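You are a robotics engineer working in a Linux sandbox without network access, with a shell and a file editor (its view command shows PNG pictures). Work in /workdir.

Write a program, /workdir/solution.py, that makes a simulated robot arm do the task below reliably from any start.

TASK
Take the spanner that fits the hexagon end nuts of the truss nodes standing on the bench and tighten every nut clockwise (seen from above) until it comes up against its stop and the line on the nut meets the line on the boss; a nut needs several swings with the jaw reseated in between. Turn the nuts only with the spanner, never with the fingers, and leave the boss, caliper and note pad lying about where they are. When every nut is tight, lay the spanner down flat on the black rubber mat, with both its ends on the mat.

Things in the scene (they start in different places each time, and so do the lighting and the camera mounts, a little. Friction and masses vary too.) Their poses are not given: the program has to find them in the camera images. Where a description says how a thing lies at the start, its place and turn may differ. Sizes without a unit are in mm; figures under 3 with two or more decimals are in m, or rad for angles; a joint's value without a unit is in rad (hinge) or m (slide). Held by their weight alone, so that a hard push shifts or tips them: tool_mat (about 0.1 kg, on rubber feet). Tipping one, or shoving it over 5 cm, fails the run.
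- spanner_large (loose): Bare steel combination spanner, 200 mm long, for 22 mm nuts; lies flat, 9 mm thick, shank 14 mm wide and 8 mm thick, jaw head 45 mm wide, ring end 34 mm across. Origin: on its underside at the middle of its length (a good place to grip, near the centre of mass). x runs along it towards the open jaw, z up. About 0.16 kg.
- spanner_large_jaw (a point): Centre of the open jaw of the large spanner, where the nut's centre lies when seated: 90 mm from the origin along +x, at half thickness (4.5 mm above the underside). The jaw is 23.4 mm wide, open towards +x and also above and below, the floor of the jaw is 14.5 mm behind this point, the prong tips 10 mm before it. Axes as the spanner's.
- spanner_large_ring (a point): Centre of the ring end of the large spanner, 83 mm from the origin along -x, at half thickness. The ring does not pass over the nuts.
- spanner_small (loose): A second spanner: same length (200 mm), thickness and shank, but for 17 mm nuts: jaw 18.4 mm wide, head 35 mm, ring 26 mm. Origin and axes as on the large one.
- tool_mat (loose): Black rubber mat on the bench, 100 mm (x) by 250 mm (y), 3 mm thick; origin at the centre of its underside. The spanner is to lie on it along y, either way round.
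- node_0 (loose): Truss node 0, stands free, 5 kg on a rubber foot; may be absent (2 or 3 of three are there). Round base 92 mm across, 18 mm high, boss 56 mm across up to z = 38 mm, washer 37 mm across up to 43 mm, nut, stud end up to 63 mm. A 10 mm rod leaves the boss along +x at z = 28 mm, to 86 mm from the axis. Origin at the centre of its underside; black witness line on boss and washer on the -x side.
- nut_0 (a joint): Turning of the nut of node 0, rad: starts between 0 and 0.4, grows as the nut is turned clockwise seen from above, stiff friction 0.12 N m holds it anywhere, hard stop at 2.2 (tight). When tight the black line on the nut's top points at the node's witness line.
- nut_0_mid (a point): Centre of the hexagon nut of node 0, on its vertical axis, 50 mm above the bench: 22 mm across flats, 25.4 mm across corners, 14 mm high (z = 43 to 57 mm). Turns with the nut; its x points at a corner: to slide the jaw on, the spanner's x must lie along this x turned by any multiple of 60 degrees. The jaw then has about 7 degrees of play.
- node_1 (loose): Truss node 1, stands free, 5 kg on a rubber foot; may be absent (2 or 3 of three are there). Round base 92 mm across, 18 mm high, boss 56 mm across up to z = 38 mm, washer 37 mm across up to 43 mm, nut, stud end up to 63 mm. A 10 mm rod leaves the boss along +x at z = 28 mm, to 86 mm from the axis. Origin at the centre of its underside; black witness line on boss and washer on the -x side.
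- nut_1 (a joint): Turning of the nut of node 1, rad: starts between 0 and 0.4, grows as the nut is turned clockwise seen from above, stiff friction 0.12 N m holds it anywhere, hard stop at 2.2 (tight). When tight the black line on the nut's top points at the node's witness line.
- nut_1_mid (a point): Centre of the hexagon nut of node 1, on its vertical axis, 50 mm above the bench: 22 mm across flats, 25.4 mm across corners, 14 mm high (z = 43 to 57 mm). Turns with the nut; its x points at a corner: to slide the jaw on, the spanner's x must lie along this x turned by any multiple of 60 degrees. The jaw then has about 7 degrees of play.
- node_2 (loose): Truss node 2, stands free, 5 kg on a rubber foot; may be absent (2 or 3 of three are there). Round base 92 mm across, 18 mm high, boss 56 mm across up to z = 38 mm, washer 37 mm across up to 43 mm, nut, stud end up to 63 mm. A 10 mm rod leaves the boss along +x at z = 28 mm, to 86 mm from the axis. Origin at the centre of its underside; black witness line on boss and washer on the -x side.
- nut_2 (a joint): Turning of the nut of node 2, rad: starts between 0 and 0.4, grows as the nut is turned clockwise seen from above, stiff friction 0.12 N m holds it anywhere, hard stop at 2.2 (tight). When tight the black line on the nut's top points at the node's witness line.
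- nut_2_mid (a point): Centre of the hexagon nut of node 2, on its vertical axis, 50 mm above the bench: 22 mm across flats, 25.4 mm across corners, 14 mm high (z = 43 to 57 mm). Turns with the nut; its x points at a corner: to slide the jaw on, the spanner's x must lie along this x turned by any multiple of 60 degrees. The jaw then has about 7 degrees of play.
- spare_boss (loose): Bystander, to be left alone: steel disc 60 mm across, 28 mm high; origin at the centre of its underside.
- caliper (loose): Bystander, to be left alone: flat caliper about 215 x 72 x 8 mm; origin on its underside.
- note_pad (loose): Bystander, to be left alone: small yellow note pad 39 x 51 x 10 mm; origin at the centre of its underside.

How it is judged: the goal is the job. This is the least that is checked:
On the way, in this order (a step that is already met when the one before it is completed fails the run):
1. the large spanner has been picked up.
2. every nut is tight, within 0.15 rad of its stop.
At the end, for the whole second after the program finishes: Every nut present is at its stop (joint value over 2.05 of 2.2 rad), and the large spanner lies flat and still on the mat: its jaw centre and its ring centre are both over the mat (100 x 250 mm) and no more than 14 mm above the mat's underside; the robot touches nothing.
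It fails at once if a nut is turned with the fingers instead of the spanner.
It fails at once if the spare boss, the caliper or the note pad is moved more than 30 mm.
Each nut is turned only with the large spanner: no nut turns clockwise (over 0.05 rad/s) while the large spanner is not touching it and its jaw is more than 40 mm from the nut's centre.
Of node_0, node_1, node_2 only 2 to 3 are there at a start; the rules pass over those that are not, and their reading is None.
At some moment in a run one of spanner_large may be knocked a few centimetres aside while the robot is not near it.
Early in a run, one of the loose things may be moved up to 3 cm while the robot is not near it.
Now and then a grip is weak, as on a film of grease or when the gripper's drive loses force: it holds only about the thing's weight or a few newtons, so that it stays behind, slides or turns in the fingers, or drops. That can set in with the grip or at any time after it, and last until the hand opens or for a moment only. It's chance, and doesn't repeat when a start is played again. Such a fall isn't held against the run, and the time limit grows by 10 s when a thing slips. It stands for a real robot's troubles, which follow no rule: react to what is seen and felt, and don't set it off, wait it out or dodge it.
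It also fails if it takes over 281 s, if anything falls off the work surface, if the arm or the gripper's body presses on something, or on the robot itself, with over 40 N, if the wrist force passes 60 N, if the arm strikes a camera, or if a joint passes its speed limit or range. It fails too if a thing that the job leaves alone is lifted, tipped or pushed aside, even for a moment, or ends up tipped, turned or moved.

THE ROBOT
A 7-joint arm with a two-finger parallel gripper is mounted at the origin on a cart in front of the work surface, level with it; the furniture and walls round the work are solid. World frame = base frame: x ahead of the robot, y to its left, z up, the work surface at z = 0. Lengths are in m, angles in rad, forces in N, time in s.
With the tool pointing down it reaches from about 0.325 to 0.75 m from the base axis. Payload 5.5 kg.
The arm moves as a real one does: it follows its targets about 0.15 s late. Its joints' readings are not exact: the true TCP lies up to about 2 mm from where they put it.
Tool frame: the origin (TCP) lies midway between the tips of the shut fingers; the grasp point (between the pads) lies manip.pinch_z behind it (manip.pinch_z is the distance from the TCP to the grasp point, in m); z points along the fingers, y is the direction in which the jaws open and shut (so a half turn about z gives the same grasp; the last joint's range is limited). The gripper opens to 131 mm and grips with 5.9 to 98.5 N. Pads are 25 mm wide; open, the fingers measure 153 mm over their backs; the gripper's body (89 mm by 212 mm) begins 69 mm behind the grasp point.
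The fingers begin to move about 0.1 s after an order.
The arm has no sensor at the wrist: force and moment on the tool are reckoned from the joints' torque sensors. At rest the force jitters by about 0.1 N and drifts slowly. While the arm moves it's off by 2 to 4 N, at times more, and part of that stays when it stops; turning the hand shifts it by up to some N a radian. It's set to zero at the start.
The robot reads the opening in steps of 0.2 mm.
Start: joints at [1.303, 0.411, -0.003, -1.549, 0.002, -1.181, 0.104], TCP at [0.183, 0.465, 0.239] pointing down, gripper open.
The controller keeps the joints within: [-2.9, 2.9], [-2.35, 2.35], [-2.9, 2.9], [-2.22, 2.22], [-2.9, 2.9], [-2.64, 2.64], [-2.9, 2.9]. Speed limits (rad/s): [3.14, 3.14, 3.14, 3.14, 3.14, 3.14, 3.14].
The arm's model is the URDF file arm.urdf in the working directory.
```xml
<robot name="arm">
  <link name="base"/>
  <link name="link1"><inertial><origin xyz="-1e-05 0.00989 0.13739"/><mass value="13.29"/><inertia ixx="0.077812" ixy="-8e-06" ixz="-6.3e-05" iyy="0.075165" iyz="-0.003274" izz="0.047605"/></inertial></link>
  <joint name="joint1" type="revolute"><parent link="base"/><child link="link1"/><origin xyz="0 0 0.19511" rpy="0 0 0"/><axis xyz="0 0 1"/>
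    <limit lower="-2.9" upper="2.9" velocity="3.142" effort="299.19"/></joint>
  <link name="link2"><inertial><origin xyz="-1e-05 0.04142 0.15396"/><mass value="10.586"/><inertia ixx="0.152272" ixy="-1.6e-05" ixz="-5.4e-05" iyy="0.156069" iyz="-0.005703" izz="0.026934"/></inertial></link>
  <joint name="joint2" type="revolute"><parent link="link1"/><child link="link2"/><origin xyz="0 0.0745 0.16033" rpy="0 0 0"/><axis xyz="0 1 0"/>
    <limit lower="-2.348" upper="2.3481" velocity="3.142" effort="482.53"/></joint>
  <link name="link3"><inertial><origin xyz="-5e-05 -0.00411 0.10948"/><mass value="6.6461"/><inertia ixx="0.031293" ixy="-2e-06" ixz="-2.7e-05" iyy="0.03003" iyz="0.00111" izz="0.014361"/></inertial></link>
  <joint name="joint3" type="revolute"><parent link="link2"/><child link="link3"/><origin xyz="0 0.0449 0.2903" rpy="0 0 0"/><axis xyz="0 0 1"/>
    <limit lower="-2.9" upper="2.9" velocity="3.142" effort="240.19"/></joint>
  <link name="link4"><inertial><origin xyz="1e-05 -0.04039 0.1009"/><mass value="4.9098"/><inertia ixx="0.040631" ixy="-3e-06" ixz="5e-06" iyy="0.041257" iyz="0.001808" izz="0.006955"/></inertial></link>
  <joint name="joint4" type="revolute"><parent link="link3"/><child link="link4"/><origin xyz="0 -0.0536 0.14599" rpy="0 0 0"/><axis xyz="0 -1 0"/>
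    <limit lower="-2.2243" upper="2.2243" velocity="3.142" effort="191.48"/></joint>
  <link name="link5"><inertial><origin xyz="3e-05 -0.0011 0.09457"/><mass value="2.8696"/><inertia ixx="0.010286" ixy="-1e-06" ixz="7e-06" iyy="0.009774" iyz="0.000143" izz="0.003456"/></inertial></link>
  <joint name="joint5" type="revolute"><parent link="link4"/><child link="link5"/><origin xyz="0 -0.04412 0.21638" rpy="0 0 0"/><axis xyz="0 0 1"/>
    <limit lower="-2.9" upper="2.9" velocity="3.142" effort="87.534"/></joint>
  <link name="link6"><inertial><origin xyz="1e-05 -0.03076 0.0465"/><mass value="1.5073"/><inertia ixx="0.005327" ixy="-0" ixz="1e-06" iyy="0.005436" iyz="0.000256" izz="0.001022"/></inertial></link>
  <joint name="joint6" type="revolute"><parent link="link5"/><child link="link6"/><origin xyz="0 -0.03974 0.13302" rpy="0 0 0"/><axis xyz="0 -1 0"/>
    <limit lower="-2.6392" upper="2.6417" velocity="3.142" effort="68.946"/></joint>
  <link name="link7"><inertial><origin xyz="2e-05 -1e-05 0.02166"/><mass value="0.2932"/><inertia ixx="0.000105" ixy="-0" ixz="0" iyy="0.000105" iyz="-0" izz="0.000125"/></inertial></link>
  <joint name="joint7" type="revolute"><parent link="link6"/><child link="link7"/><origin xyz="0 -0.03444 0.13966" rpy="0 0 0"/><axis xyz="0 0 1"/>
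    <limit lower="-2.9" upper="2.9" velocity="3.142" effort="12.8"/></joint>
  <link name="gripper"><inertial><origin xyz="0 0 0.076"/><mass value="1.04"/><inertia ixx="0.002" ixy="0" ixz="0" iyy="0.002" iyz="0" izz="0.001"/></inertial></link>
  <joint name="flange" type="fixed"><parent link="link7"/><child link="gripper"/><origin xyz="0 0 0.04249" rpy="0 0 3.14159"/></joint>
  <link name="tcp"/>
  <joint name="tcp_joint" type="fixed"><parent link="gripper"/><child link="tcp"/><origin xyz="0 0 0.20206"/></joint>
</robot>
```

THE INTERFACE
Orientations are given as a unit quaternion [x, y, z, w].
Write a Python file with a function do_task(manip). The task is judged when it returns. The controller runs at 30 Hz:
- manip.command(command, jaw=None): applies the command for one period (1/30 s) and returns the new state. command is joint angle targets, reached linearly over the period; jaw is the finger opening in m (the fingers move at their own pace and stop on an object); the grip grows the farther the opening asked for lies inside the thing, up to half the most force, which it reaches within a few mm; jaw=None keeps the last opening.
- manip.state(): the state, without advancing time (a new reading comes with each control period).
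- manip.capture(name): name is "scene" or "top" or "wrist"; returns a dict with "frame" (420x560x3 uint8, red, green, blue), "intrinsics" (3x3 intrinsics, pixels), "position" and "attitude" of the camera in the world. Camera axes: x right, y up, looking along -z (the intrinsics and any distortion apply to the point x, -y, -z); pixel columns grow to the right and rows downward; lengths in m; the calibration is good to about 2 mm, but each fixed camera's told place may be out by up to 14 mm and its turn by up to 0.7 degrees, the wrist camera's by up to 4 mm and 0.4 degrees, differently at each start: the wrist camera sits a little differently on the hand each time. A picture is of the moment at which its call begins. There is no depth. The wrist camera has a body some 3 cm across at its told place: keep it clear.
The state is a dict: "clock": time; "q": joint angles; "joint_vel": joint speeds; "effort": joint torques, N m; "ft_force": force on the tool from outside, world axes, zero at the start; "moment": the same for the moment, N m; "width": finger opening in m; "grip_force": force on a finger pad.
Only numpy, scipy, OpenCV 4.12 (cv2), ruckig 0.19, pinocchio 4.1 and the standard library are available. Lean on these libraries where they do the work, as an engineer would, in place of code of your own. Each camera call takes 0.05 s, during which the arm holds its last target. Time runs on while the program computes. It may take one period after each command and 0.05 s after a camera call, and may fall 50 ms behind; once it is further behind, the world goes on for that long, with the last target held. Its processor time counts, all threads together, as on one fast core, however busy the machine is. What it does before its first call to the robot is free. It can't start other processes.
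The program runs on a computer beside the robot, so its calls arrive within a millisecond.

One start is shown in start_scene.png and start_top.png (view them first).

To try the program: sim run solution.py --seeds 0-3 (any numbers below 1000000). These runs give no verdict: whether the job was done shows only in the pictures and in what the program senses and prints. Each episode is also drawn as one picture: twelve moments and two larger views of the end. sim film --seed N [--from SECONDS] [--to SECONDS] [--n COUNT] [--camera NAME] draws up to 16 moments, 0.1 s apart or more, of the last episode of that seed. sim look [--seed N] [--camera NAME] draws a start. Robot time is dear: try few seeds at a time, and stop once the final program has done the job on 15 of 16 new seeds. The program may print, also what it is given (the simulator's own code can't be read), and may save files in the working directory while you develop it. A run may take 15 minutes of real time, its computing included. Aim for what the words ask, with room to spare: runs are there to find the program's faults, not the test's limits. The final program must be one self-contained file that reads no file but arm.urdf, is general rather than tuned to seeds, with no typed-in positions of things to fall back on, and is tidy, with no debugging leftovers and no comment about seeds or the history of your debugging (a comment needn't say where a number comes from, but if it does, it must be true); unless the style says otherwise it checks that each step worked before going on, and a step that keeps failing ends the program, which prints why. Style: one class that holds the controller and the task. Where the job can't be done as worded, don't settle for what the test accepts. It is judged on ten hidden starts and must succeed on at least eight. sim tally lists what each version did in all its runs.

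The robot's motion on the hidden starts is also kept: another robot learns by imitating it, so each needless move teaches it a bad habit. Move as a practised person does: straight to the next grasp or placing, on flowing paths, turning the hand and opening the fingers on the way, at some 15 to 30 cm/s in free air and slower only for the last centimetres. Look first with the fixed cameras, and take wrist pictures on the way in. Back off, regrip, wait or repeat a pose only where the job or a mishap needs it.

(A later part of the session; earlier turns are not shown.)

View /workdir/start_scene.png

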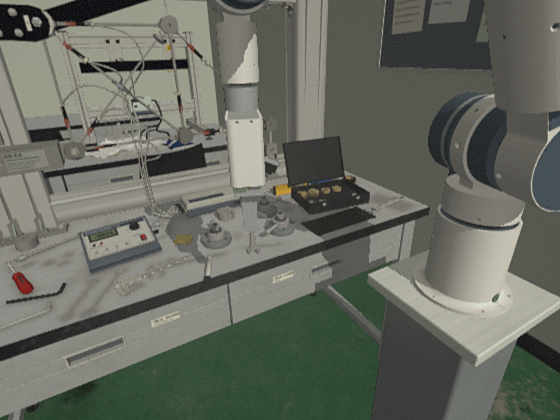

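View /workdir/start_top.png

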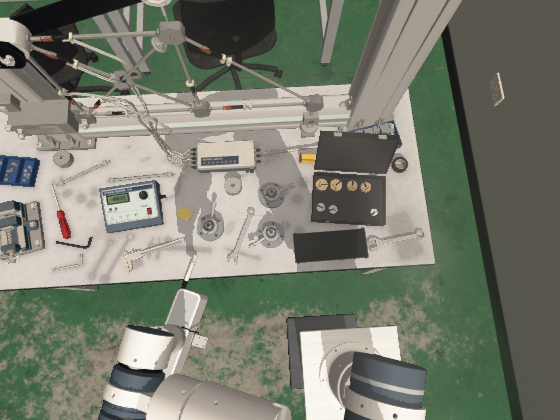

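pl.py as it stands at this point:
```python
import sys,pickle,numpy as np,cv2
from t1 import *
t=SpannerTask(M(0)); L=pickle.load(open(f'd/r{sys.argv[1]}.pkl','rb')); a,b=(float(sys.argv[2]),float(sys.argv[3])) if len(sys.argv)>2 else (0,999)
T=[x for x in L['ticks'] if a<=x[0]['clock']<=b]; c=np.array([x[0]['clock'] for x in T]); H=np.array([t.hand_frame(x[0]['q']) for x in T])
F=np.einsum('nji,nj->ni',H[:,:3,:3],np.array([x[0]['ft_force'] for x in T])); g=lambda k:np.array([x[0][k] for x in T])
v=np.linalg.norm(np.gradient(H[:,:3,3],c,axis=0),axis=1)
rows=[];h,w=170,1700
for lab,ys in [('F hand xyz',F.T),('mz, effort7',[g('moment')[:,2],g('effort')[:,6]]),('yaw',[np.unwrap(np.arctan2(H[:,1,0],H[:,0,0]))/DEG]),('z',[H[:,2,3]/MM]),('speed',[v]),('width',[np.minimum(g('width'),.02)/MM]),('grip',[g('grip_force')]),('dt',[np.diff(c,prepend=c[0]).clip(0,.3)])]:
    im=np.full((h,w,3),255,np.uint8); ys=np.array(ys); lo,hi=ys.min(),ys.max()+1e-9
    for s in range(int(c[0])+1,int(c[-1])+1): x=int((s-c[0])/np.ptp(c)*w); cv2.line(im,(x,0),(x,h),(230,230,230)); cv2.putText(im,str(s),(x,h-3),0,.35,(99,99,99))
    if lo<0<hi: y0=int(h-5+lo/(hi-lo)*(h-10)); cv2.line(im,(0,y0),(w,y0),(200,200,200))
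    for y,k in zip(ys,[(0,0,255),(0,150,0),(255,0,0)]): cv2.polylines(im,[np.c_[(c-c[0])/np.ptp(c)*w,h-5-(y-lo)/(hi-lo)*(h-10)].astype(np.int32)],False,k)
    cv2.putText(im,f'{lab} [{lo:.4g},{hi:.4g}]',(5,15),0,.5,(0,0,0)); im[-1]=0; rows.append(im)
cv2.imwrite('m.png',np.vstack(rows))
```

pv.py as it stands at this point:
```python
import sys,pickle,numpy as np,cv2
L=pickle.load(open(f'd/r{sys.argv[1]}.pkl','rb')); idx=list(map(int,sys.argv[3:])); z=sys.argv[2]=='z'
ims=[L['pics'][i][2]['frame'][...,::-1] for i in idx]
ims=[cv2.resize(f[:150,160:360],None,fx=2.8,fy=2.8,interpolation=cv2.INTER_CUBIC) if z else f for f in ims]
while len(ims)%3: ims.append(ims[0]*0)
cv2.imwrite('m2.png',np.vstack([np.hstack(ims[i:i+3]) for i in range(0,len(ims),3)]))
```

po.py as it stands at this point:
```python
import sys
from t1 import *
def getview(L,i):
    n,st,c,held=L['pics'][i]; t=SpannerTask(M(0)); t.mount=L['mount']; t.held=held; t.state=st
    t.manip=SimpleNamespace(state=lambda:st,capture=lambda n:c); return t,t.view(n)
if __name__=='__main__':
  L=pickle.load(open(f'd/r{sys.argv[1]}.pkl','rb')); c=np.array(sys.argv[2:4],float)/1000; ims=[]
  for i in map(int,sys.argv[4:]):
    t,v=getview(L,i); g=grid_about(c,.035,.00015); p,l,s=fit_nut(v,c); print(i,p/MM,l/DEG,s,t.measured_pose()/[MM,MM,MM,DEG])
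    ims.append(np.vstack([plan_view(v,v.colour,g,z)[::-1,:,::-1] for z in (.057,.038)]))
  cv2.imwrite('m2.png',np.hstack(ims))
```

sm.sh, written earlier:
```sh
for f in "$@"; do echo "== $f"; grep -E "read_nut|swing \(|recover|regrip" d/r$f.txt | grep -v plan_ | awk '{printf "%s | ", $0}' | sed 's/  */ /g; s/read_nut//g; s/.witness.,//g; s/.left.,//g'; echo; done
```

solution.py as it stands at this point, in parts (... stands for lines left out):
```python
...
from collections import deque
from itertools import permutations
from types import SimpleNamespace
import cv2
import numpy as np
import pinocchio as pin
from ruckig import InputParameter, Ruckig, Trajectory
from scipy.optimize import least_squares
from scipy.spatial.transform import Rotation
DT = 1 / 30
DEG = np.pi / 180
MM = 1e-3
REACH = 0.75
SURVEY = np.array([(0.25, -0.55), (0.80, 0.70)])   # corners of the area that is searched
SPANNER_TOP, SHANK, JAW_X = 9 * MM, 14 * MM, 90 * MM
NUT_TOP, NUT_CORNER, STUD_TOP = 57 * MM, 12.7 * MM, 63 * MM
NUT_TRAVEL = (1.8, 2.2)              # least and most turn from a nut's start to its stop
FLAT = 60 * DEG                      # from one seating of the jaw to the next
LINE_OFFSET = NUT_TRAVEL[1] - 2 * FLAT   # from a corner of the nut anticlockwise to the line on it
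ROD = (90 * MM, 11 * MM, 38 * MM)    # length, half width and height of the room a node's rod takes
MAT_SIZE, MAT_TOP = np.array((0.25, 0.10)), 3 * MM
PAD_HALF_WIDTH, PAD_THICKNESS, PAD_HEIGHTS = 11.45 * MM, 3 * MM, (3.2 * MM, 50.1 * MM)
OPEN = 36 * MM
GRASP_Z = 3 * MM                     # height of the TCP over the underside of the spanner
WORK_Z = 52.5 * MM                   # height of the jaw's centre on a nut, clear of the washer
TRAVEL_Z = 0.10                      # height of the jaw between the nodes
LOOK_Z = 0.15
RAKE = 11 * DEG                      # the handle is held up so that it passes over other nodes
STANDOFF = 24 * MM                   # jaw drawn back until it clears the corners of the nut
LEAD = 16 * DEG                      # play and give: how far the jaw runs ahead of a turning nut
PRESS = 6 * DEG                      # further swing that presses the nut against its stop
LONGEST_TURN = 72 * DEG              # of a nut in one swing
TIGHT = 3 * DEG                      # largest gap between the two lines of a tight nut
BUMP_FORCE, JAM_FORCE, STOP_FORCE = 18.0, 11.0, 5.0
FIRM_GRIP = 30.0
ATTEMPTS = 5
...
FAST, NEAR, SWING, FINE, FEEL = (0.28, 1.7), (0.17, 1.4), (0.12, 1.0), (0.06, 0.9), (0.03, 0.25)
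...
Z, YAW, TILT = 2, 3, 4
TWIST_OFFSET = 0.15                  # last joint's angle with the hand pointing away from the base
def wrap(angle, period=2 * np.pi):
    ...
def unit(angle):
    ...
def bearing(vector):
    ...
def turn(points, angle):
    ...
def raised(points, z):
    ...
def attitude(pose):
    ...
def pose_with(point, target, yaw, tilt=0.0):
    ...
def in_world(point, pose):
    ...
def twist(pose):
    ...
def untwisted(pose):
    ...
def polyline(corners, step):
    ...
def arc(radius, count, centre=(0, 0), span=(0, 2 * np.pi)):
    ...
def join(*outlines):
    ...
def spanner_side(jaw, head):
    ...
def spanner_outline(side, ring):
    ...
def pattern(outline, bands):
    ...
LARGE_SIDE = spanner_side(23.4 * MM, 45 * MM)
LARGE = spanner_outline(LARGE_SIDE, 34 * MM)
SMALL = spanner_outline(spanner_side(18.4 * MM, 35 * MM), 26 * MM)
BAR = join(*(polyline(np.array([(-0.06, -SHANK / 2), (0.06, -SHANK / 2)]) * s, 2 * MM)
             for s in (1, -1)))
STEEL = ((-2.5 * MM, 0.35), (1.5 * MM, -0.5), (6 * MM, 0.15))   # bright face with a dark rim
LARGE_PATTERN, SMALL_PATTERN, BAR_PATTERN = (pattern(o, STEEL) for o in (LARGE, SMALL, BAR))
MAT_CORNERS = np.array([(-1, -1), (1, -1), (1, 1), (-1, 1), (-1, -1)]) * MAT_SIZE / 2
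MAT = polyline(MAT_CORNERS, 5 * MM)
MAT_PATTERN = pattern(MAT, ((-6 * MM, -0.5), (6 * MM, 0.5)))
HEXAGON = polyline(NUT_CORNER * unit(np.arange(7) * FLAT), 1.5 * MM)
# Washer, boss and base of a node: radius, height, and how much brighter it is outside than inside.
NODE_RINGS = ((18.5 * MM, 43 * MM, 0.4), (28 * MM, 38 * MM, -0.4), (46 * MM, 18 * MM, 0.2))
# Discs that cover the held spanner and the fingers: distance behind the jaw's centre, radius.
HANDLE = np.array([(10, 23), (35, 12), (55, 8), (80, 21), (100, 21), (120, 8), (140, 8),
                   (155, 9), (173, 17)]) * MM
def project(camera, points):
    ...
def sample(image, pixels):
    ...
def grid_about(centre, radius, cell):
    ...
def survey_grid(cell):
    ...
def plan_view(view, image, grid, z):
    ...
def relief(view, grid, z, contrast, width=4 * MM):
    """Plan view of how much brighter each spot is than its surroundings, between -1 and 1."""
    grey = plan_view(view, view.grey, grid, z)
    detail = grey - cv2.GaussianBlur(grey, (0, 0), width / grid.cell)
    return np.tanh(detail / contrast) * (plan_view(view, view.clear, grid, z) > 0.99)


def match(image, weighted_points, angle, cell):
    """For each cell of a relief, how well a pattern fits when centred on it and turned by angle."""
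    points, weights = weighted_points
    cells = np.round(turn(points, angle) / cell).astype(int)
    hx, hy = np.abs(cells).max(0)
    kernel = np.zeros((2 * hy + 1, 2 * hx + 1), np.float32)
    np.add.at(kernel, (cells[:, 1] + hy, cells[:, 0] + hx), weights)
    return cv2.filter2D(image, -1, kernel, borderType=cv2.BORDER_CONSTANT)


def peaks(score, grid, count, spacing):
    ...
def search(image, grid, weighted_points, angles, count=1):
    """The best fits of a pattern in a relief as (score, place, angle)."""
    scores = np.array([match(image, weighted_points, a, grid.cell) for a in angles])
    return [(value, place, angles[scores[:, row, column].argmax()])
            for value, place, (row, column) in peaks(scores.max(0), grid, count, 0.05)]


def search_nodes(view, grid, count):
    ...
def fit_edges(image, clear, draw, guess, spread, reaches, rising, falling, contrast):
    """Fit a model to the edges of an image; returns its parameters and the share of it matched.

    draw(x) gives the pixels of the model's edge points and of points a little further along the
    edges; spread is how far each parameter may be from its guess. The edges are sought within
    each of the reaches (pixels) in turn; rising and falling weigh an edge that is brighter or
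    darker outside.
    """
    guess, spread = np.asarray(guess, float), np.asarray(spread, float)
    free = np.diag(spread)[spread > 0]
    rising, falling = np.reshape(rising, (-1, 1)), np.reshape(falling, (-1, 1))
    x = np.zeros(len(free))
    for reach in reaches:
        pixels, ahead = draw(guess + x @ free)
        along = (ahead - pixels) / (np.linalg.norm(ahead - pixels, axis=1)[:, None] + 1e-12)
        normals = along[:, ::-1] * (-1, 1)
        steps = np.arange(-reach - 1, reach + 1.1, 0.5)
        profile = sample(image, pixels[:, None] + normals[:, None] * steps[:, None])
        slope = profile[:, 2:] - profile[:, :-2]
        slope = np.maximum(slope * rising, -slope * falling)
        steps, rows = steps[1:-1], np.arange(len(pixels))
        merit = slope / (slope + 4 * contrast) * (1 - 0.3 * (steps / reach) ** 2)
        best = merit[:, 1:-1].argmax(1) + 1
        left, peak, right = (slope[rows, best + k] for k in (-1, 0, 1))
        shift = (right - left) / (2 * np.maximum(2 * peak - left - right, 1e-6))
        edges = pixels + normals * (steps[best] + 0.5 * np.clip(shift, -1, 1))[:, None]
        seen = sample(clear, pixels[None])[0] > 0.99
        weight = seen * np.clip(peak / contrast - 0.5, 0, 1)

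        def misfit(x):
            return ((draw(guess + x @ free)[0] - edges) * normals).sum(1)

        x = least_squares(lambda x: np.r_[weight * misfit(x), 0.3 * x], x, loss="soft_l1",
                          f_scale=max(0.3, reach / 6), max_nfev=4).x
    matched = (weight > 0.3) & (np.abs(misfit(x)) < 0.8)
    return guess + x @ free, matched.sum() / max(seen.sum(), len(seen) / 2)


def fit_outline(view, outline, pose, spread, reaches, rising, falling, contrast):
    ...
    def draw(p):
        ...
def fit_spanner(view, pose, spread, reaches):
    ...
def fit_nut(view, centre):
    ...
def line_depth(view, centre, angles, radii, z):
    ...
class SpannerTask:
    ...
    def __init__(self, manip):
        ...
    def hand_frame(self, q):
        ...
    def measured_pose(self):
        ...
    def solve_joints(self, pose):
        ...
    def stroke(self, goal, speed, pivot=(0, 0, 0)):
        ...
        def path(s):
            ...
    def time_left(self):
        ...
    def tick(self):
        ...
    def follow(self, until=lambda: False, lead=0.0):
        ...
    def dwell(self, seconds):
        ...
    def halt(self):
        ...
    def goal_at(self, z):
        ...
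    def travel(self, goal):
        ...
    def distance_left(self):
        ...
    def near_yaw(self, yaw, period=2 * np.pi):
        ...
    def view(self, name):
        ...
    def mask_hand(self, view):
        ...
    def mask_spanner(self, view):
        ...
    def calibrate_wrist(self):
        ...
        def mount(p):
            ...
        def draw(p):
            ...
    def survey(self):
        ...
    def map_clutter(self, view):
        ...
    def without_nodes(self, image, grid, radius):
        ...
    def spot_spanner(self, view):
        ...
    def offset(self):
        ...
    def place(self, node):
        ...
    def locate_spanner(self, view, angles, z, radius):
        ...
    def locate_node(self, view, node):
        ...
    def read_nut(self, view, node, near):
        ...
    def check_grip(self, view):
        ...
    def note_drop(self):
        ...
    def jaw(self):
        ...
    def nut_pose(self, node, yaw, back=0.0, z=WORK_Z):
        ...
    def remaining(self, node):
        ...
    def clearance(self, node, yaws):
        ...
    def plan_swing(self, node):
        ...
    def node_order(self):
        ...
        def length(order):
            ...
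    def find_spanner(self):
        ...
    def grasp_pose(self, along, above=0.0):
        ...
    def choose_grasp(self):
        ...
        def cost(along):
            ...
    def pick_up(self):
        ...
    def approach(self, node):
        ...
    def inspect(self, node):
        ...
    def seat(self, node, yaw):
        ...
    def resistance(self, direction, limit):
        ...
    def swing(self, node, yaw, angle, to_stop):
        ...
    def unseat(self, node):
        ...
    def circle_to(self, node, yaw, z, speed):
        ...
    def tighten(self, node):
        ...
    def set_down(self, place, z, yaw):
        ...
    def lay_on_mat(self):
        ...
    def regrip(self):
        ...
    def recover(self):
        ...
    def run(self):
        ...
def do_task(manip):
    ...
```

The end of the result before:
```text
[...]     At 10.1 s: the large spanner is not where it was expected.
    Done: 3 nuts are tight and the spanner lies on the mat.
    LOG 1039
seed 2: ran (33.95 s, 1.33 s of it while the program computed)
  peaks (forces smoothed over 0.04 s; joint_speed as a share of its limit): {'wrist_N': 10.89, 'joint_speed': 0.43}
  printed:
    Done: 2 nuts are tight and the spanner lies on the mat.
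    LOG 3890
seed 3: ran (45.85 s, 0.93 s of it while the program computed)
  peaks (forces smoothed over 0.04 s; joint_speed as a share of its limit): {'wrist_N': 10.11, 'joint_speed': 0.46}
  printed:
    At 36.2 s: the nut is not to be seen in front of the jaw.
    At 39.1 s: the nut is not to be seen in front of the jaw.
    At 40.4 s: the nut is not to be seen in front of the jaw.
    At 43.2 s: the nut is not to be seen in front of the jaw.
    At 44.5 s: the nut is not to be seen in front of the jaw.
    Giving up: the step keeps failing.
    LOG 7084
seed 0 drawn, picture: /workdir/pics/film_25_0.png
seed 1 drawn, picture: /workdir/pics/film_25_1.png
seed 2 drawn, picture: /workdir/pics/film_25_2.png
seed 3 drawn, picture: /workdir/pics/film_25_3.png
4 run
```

```bash
cd /workdir; head -30 d/r1039.txt; head -20 d/r2219.txt; tail -42 d/r7084.txt; sh sm.sh 2219 1039 3890; python pl.py 1039 3 8; python pv.py 1039 f 2 4 5 6 7 8
```

View /workdir/m2.png

View /workdir/m.png

```text
  0.00 pic 0 wrist
  0.00 pic 1 top
  0.00 pick_up
  3.77 pic 2 wrist
  3.86     fit_spanner (array([ 422.05, -194.1 ,  100.31,    9.5 ,    0.  ]), 0.85)
  4.92 pic 3 wrist
  4.92     fit_spanner (array([ 421.33, -194.02,   99.79,    9.87,    0.  ]), 0.69)
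  5.84 pic 4 wrist
  5.84     fit_spanner (array([ 0.16, -0.19,  0.2 ,  7.46,  0.  ]), 0.84)
  5.84 approach
  5.84    plan_swing (array([51.17, 60.  ]), False, 'room', 25)
  6.33 recover
  6.59 pick_up
  7.42 pic 5 wrist
  7.51     fit_spanner (array([ 489.03, -163.36,  103.52,    8.33,    0.  ]), 0.18)
  7.81 pic 6 wrist
  8.30     fit_spanner (array([334.68, -78.18, 268.93,  12.98,   0.  ]), 0.34)
  8.88     fit_spanner (array([349.74, -84.9 , 261.97,  72.44, -24.38]), 0.44)
  9.47     fit_spanner (array([346.08, -58.35, 264.82,  58.99, -15.16]), 0.49)
 10.05     fit_spanner (array([344.65, -55.4 , 267.07,  53.07,  -6.49]), 0.47)
 10.05 recover
 10.32 pick_up
 13.68 pic 7 top
 17.37 pic 8 wrist
 17.45     fit_spanner (array([ 418.05, -193.99,  100.3 ,    8.78,    0.  ]), 0.87)
 18.52 pic 9 wrist
 18.52     fit_spanner (array([ 416.98, -194.  ,   99.76,    9.03,    0.  ]), 0.64)
 19.43 pic 10 wrist
 19.43     fit_spanner (array([0.66, 0.04, 0.06, 7.2 , 0.  ]), 0.82)
 19.43 approach
  0.00 pic 0 wrist
  0.00 pic 1 top
  0.00 pick_up
  3.23 pic 2 wrist
  3.31     fit_spanner (array([492.51, 298.6 , 263.9 ,   8.69,   0.  ]), 0.61)
  3.58 pic 3 wrist
  4.17     fit_spanner (array([338.49, 308.12, 451.5 ,  11.05,   0.  ]), 0.39)
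  4.68     fit_spanner (array([348.86, 309.05, 451.96,  35.56,  -2.05]), 0.34)
  5.20     fit_spanner (array([349.53, 309.19, 451.66,  36.76,  -1.77]), 0.41)
  5.67     fit_spanner (array([364.24, 221.92, 457.4 ,  74.49, -14.05]), 0.34)
  5.71     fit_nut (array([627.32, 359.05]), -53.0, 0.0)
  5.71    read_nut False
  6.64 pic 4 wrist
  6.64     fit_spanner (array([491.62, 299.04, 264.1 ,  10.  ,   0.  ]), 0.66)
  7.56 pic 5 wrist
  7.56     fit_spanner (array([ 0.05,  0.1 , -0.11,  7.53,  0.  ]), 0.74)
  7.56 approach
  7.56    plan_swing (array([74.98, 60.  ]), False, 'room', 116)
 10.24 pic 6 wrist
 10.24     fit_spanner (array([ 0.  , -0.16,  0.1 ,  7.53,  0.6 ]), 0.85)
 39.02     fit_nut (array([538.12, 274.1 ]), 60.3, 0.0)
 39.02    read_nut False
 39.10     fit_spanner (array([ 0.44, -0.16,  0.15,  7.3 ,  0.63]), 0.74)
 39.10 recover
 39.10 approach
 39.10    plan_swing (array([54.37, 50.  ]), False, 'room', 59)
 39.53 pic 20 wrist
 39.53     fit_spanner (array([-0.19, -0.22,  0.18,  7.3 ,  1.36]), 0.78)
 39.65     fit_nut (array([538.1 , 274.11]), 61.0, 0.94)
 39.65    read_nut (0, 'left', 112.6, 'witness', -51.6, True)
 39.65    plan_swing (array([54.91, 60.  ]), False, 'room', 57)
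 40.32 pic 21 wrist
 40.32     fit_nut (array([538.1 , 274.11]), 60.0, 0.0)
 40.32    read_nut False
 40.40     fit_spanner (array([ 1.1 , -0.24,  0.23,  7.3 ,  0.46]), 0.64)
 40.40 recover
 40.40 approach
 40.40    plan_swing (array([54.91, 60.  ]), False, 'room', 57)
 40.83 pic 22 wrist
 40.83     fit_spanner (array([-0.08, -0.18,  0.14,  7.3 ,  1.35]), 0.8)
 40.95     fit_nut (array([538.12, 274.16]), 59.7, 0.0)
 40.95    read_nut False
 41.92 pic 23 wrist
 42.00     fit_nut (array([538.03, 274.13]), 59.9, 0.98)
 42.00    read_nut (0, 'left', 111.5, 'witness', -51.6, True)
 42.00    plan_swing (array([53.89, 50.  ]), False, 'room', 60)
 43.17 pic 24 wrist
 43.17     fit_nut (array([538.11, 274.09]), 60.1, 0.0)
 43.17    read_nut False
 43.25     fit_spanner (array([ 0.38, -0.19,  0.16,  7.3 ,  0.67]), 0.68)
 43.25 recover
 43.25 approach
 43.25    plan_swing (array([53.89, 50.  ]), False, 'room', 60)
 43.68 pic 25 wrist
 43.68     fit_spanner (array([-0.09, -0.3 ,  0.22,  7.3 ,  1.36]), 0.77)
 43.80     fit_nut (array([538.1 , 274.13]), 60.7, 0.94)
 43.80    read_nut (0, 'left', 112.3, 'witness', -51.6, True)
 43.80    plan_swing (array([54.67, 60.  ]), False, 'room', 58)
 44.47 pic 26 wrist
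 44.47     fit_nut (array([538.12, 274.12]), 59.9, 0.0)
 44.47    read_nut False
 44.55     fit_spanner (array([ 1.22, -0.12,  0.13,  7.3 , -0.03]), 0.61)
== 2219
 5.71  False | 10.36  (1,  105.8,  66.1, True) | 11.49  (1,  106.2,  65.9, True) | 13.88 swing (False, 'lead', 15.9) | 14.94  (1,  47.4,  65.9, True) | 17.96 swing (True, 'lead', 21.7) | 18.76  (1,  0.1,  65.8, True) | 20.79  (0,  124.2,  -58.3, True) | 21.46  (0,  124.1,  -58.4, True) | 23.84 swing (False, 'lead', 15.5) | 25.71  (0,  65.2,  -58.5, True) | 29.02 swing (True, 'lead', 21.6) | 29.82  (0,  -0.4,  -58.2, True) | 
== 1039
 6.33 recover | 10.05 recover | 21.63  False | 22.68  (1,  119.0,  -133.2, True) | 24.02  (1,  118.6,  -133.1, True) | 26.40 swing (False, 'lead', 16.1) | 28.27  (1,  59.2,  -133.1, True) | 31.42 swing (True, 'lead', 22.1) | 32.22  (1,  -0.3,  -132.8, True) | 34.08  (0,  114.6,  -91.9, False) | 34.85  (0,  117.9,  -95.2, True) | 37.23 swing (False, 'lead', 16.1) | 39.10  (0,  59.3,  -96.1, True) | 42.25 swing (True, 'lead', 22.1) | 43.05  (0,  -0.2,  -94.9, True) | 44.75  (2,  114.6,  -17.5, False) | 45.52  (2,  107.6,  -10.4, True) | 47.90 swing (False, 'lead', 16.1) | 49.77  (2,  48.3,  -10.6, True) | 52.75 swing (True, 'lead', 22.1) | 53.55  (2,  -0.5,  -10.4, True) | 
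== 3890
 3.27  (1,  115.5,  79.9, True) | 6.75  False | 7.80  (1,  116.1,  80.4, True) | 8.97  (1,  115.2,  80.5, True) | 11.42 swing (False, 'lead', 16.4) | 13.28  (1,  55.9,  80.5, True) | 16.37 swing (True, 'lead', 22.6) | 17.17  (1,  -0.0,  80.5, True) | 18.73  (0,  117.6,  9.2, True) | 19.67  (0,  118.0,  9.1, True) | 21.88 swing (False, 'lead', 16.3) | 23.75  (0,  69.2,  9.3, True) | 27.17 swing (True, 'lead', 22.1) | 27.97  (0,  0.2,  9.0, True) |
```

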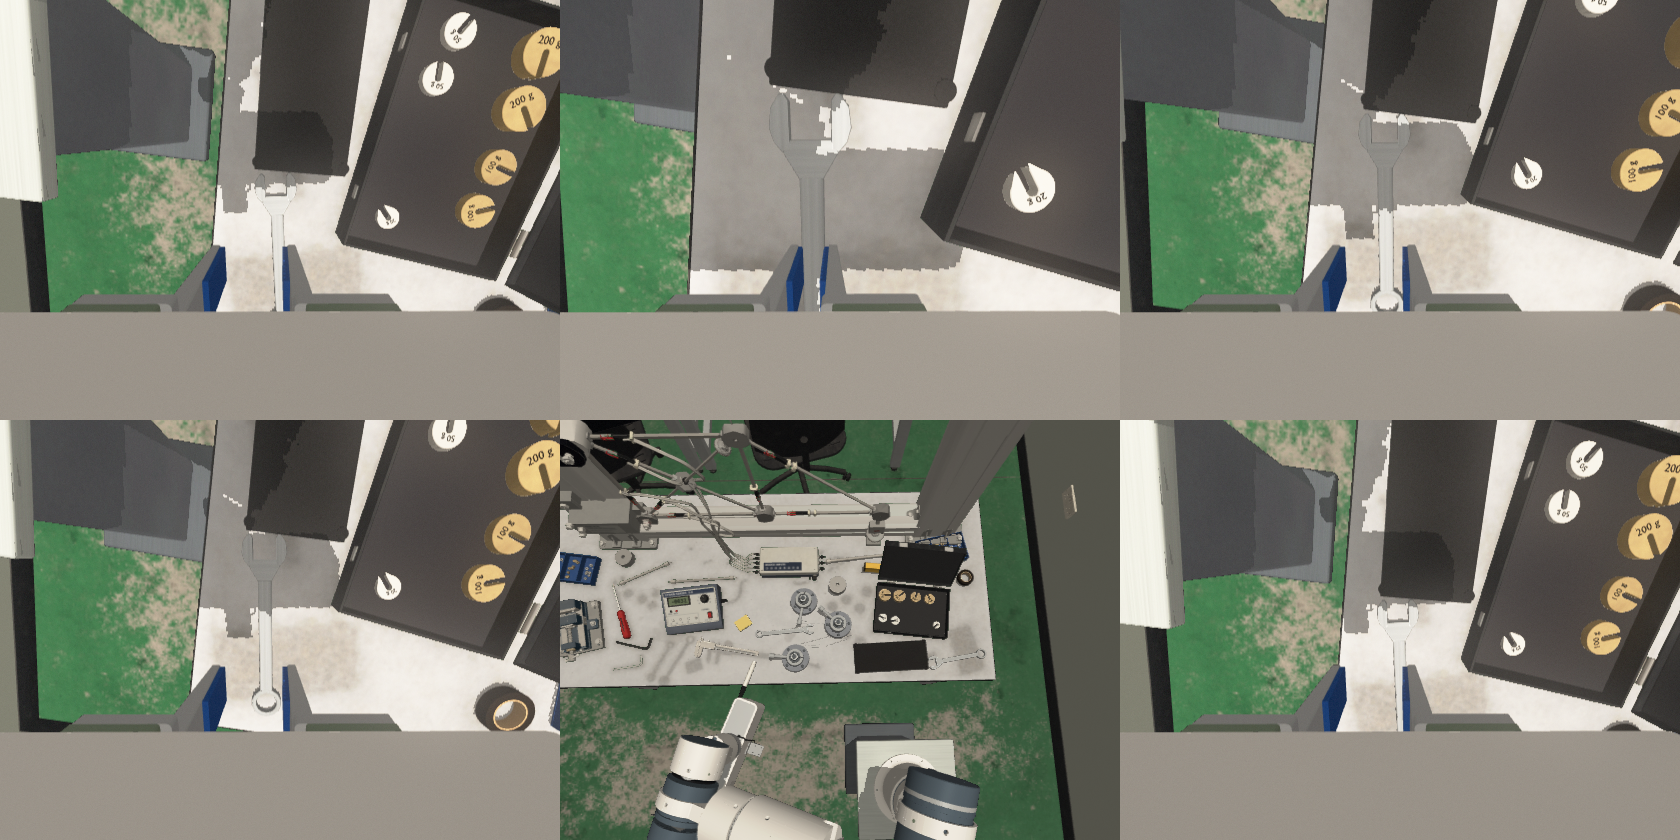

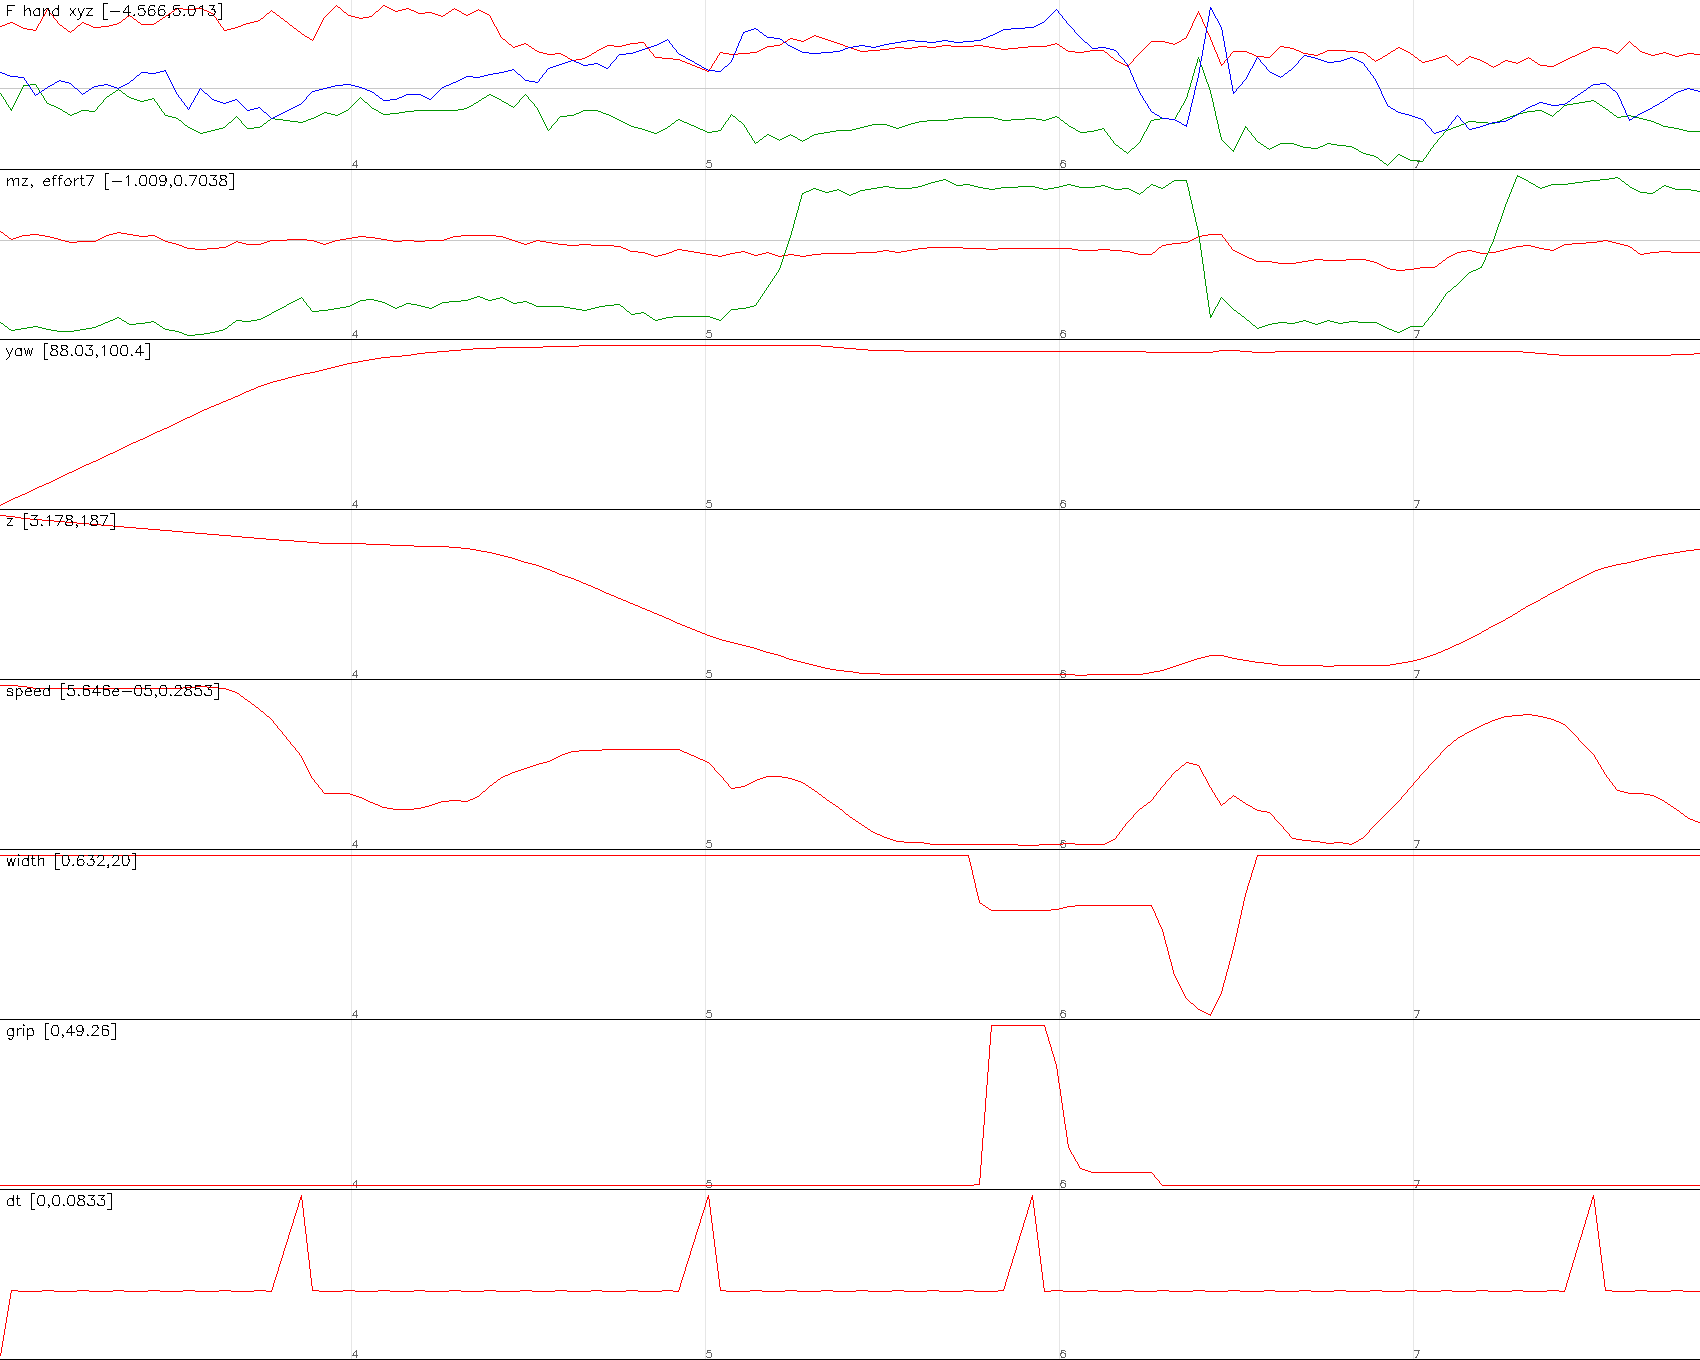

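```bash
cd /workdir; grep -B1 "read_nut False" d/r*.txt | grep fit_nut; grep -B6 "read_nut False" d/r1039.txt d/r3890.txt| grep pic; python - <<'E'
import pickle,cv2,numpy as np
ims=[]
for k,i in (('7084',21),('7084',22),('7084',20),('1039',11),('3890',5),('2219',2)):
    f=pickle.load(open(f'd/r{k}.pkl','rb'))['pics'][i][2]['frame'][...,::-1]
    ims.append(cv2.resize(f[:150,160:360] if i!=2 else f[80:305,100:400],(560,420),interpolation=cv2.INTER_CUBIC))
cv2.imwrite('m2.png',np.vstack([np.hstack(ims[i:i+3]) for i in range(0,len(ims),3)]))
E
```

View /workdir/m2.png

```text
d/r1039.txt- 21.63     fit_nut (array([539.53, 212.89]), -135.2, 0.0)
d/r2219.txt-  5.71     fit_nut (array([627.32, 359.05]), -53.0, 0.0)
d/r3890.txt-  6.75     fit_nut (array([495.86, 318.3 ]), 135.0, 0.0)
d/r7084.txt-  8.97     fit_nut (array([569.86, 158.  ]), -70.0, 0.52)
d/r7084.txt- 36.17     fit_nut (array([538.06, 274.11]), 60.9, 0.0)
d/r7084.txt- 36.80     fit_nut (array([538.12, 274.14]), 60.7, 0.0)
d/r7084.txt- 39.02     fit_nut (array([538.12, 274.1 ]), 60.3, 0.0)
d/r7084.txt- 40.32     fit_nut (array([538.1 , 274.11]), 60.0, 0.0)
d/r7084.txt- 40.95     fit_nut (array([538.12, 274.16]), 59.7, 0.0)
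d/r7084.txt- 43.17     fit_nut (array([538.11, 274.09]), 60.1, 0.0)
d/r7084.txt- 44.47     fit_nut (array([538.12, 274.12]), 59.9, 0.0)
d/r1039.txt- 21.52 pic 11 wrist
d/r3890.txt-  6.63 pic 6 wrist
```

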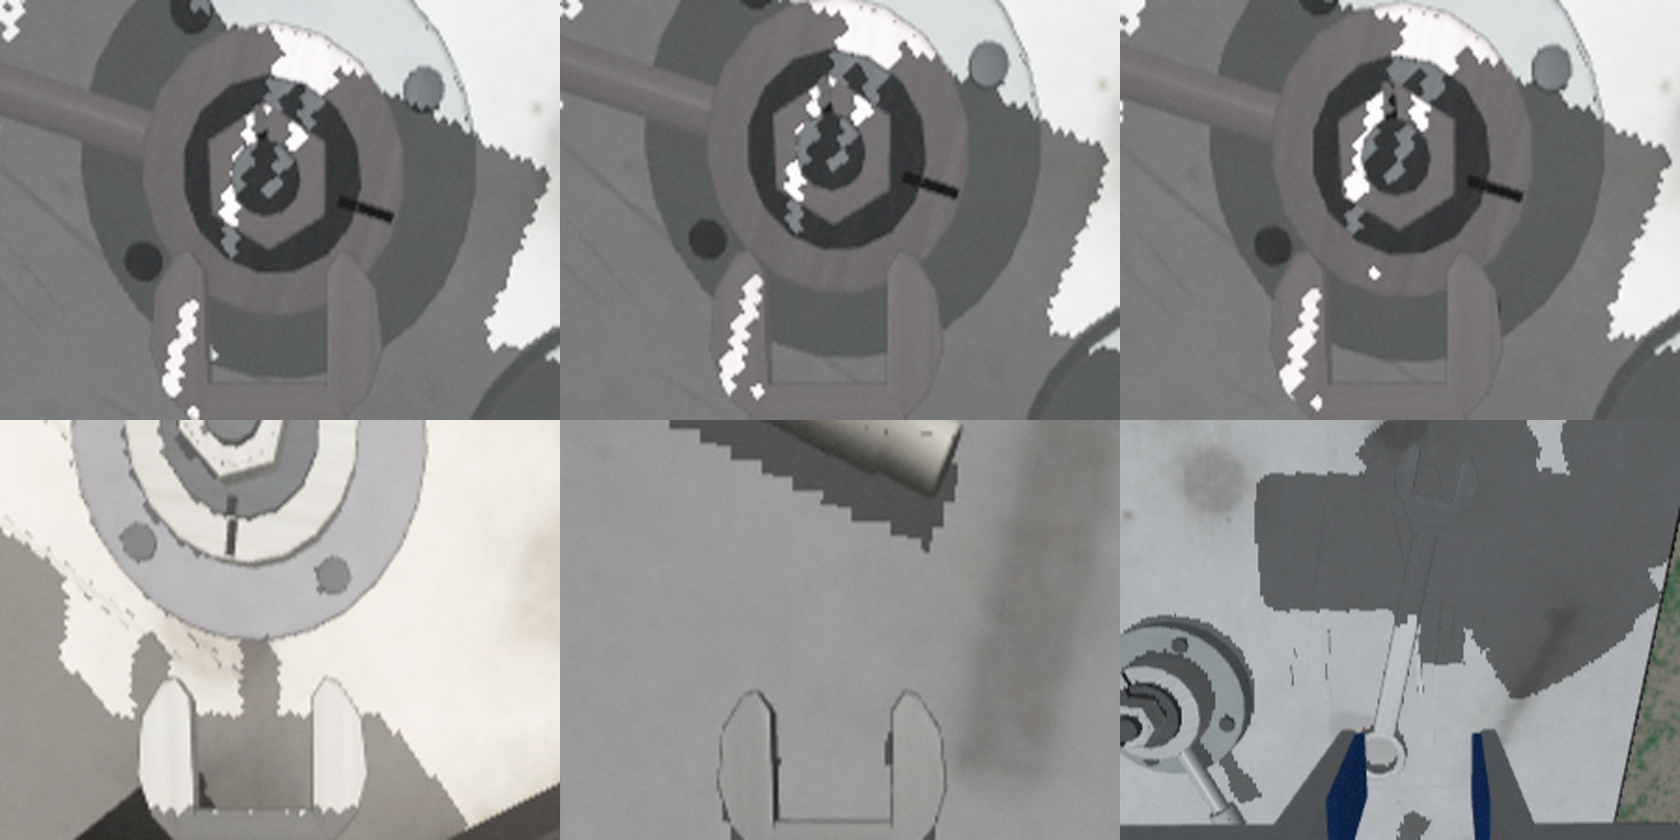

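```bash
cd /workdir; mkdir -p old; cp d/r* old/; python - <<'E'
s=open('solution.py').read()
def between(a,b,new):
    global s
    i=s.index(a); j=s.index(b,i); s=s[:i]+new+s[j:]
between("def match(","def peaks",'''def grain(view, grid, z):
    """Plan view of the edges as complex numbers with twice their direction as phase.

    Edges count alike whichever side is brighter, and faint ones nearly as much as strong ones.
    """
    fine = SimpleNamespace(origin=grid.origin, cell=grid.cell / 2, shape=2 * np.array(grid.shape))
    grey = plan_view(view, view.grey, fine, z)
    dx, dy = (cv2.Sobel(grey, -1, *order, scale=1 / 8) for order in ((1, 0), (0, 1)))
    gain = (plan_view(view, view.clear, fine, z) > 0.99) / (dx * dx + dy * dy + np.float32(0.012 ** 2))
    return cv2.pyrDown((dy * dy - dx * dx) * gain) - 1j * cv2.pyrDown(2 * dx * dy * gain)


def match(image, weighted_points, angle, cell):
    """How well a pattern, turned by angle, fits a relief or a grain when centred on each cell."""
    points, weights = weighted_points
    if np.iscomplexobj(weights):
        weights = weights * np.exp(2j * angle)
        return sum(match(part(image), (points, part(weights)), angle, cell)
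                   for part in (np.real, np.imag))
    cells = np.round(turn(points, angle) / cell).astype(int)
    hx, hy = np.abs(cells).max(0)
    kernel = np.zeros((2 * hy + 1, 2 * hx + 1), np.float32)
    np.add.at(kernel, (cells[:, 1] + hy, cells[:, 0] + hx), weights)
    return cv2.filter2D(image, -1, kernel, borderType=cv2.BORDER_CONSTANT)


''')
s=s.replace("MAT_CORNERS = ","LARGE_GRAIN = LARGE[0], (LARGE[1] @ (1, 1j)) ** 2 / len(LARGE[0])\nMAT_CORNERS = ",1)
s=s.replace("The best fits of a pattern in a relief as","The best fits of a pattern as")
s=s.replace("""        profile = sample(image, pixels[:, None] + normals[:, None] * steps[:, None])
""","""        across = pixels[:, None] + normals[:, None] * steps[:, None]
        profile = np.mean([sample(image, across + k * along[:, None]) for k in (-1, 0, 1)], axis=0)
""")
open('solution.py','w').write(s)
E
cat > t5.py <<'E'
from po import *
import glob,re
for f in sorted(glob.glob('old/r*.pkl')):
    L=pickle.load(open(f,'rb')); 
    idx=[2,3]+([5,6,8] if '1039' in f else [])
    for i in idx:
        t,v=getview(L,i); c=t.measured_pose()[:2]; g=grid_about(c,.25,.002); t0=time.time()
        G=grain(v,g,.009); H=search(G,g,LARGE_GRAIN,np.arange(0,360,3)*DEG,4); t1=time.time()
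        print(f,i,round(t1-t0,2))
        for sc,p,a in H:
            ps,sh=fit_spanner(v,[*p,a,.009,0],(5*MM,5*MM,3*DEG,MM,0),(4,2,1.5)); p2,s2=fit_spanner(v,[*p,a,.009,0],(5*MM,5*MM,3*DEG,.015,.2),(8,4,2,1.5))
            print('    ',round(sc,2),ps/[MM,MM,DEG,MM,DEG],round(sh,2),p2[3:]/[MM,DEG],round(s2,2))
E
python t5.py
```

```text
old/r1039.pkl 2 1.22
     0.3 [165.852 -30.445 271.574  11.1     0.   ] 0.22 [  9.266 -13.093] 0.34
     0.28 [335.21  -56.174 267.662   7.863   0.   ] 0.36 [ 5.431 -6.357] 0.33
     0.28 [511.808  17.144 263.931  -8.828   0.   ] 0.48 [-18.921 -23.694] 0.48
     0.27 [ 422.091 -194.199  100.323    9.042    0.   ] 0.85 [4.906 5.083] 0.86
old/r1039.pkl 3 1.15
     0.33 [ 421.019 -194.092   99.607    9.351    0.   ] 0.8 [-5.926 12.473] 0.81
     0.24 [501.256 -65.273  83.421  -7.877   0.   ] 0.6 [-11.561  11.184] 0.6
     0.23 [ 588.344 -168.647  162.208   11.861    0.   ] 0.16 [ 3.721 -3.479] 0.2
     0.21 [ 491.504 -110.642   84.847    9.078    0.   ] 0.26 [-10.314  -0.751] 0.23
old/r1039.pkl 5 1.03
     0.38 [ 416.798 -194.499   99.696    8.634    0.   ] 0.76 [-3.873 10.152] 0.77
     0.25 [496.194 -61.042  83.637   9.163   0.   ] 0.27 [21.272  9.604] 0.56
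     0.24 [ 352.1   -109.804  272.102   11.4      0.   ] 0.32 [15.648 -1.065] 0.31
     0.23 [ 186.934 -195.704   90.684    6.984    0.   ] 0.4 [26.574  5.492] 0.27
old/r1039.pkl 6 1.03
     0.44 [ 416.769 -194.221   99.977   11.904    0.   ] 0.63 [12.379  0.249] 0.63
     0.25 [491.374 -86.962  86.615   8.469   0.   ] 0.22 [0.361 5.386] 0.2
     0.23 [ 579.758 -167.425  160.804   20.117    0.   ] 0.19 [28.066  4.695] 0.19
     0.23 [488.619 -16.87  260.561   7.247   0.   ] 0.33 [-56.022 -16.123] 0.38
old/r1039.pkl 8 1.08
     0.3 [507.422  22.625 263.468   9.192   0.   ] 0.45 [ -0.348 -28.322] 0.39
     0.29 [ 418.051 -194.127  100.29     8.289    0.   ] 0.91 [5.529 1.805] 0.91
     0.28 [164.964 -90.418  89.075  10.25    0.   ] 0.25 [ 37.62  -28.267] 0.32
     0.28 [496.009 -60.861  80.713  16.161   0.   ] 0.23 [14.269 -5.884] 0.19
old/r2219.pkl 2 0.88
     0.37 [492.598 298.508 263.851   8.161   0.   ] 0.63 [4.986 3.392] 0.63
     0.2 [334.251 165.614  92.052  -3.17    0.   ] 0.39 [-22.93  -12.286] 0.36
     0.19 [589.462 437.24  303.66    6.245   0.   ] 0.48 [ 60.449 -26.074] 0.5
     0.19 [336.33  217.682 291.515   7.219   0.   ] 0.22 [12.543  8.698] 0.24
old/r2219.pkl 3 1.0
     0.39 [491.68  298.412 264.293   7.825   0.   ] 0.58 [5.039 3.045] 0.58
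     0.21 [340.16  216.11   91.908  12.481   0.   ] 0.34 [ 33.117 -15.546] 0.4
     0.21 [571.844 338.643 329.244   7.3     0.   ] 0.27 [15.054  5.544] 0.23
     0.21 [431.898 326.099 218.295   8.846   0.   ] 0.22 [ 0.963 -2.92 ] 0.19
old/r3890.pkl 2 0.94
     0.42 [407.899 355.474  94.285   8.495   0.   ] 0.77 [8.253 0.345] 0.8
     0.26 [335.011 365.65  269.365   6.37    0.   ] 0.47 [ 6.767 18.571] 0.45
     0.24 [435.251 475.62  260.243  18.563   0.   ] 0.15 [36.719  6.871] 0.21
     0.24 [334.933 311.626  91.931   0.254   0.   ] 0.44 [-34.833  17.227] 0.39
old/r3890.pkl 3 0.95
     0.56 [406.13  355.609  93.798   8.445   0.   ] 0.79 [9.101 0.46 ] 0.79
     0.26 [436.29  471.702 259.206  10.138   0.   ] 0.15 [34.022 15.37 ] 0.25
     0.23 [359.773 519.946 159.339   6.369   0.   ] 0.33 [-10.82   29.487] 0.39
     0.23 [337.757 408.584  92.366  14.982   0.   ] 0.39 [38.849 14.546] 0.36
old/r7084.pkl 2 0.96
     0.39 [ 458.023 -232.805  190.828    9.962    0.   ] 0.84 [5.36  3.129] 0.86
     0.27 [ 460.083 -433.448    0.514   14.898    0.   ] 0.13 [23.898 -2.689] 0.2
     0.27 [ 545.3   -433.946    0.34    10.997    0.   ] 0.3 [2.679 6.632] 0.39
     0.25 [ 403.283 -435.238    2.074   13.317    0.   ] 0.29 [ 65.141 -20.762] 0.42
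old/r7084.pkl 3 0.97
     0.37 [ 457.745 -232.109  191.032   10.227    0.   ] 0.85 [0.46  7.312] 0.95
     0.26 [ 473.889 -385.717    0.354   22.6      0.   ] 0.63 [29.224 20.824] 0.5
     0.26 [ 421.444 -389.01     0.347   18.173    0.   ] 0.38 [23.246 -5.43 ] 0.37
     0.25 [ 342.388 -127.106   77.821    8.543    0.   ] 0.23 [0.238 6.327] 0.27
```

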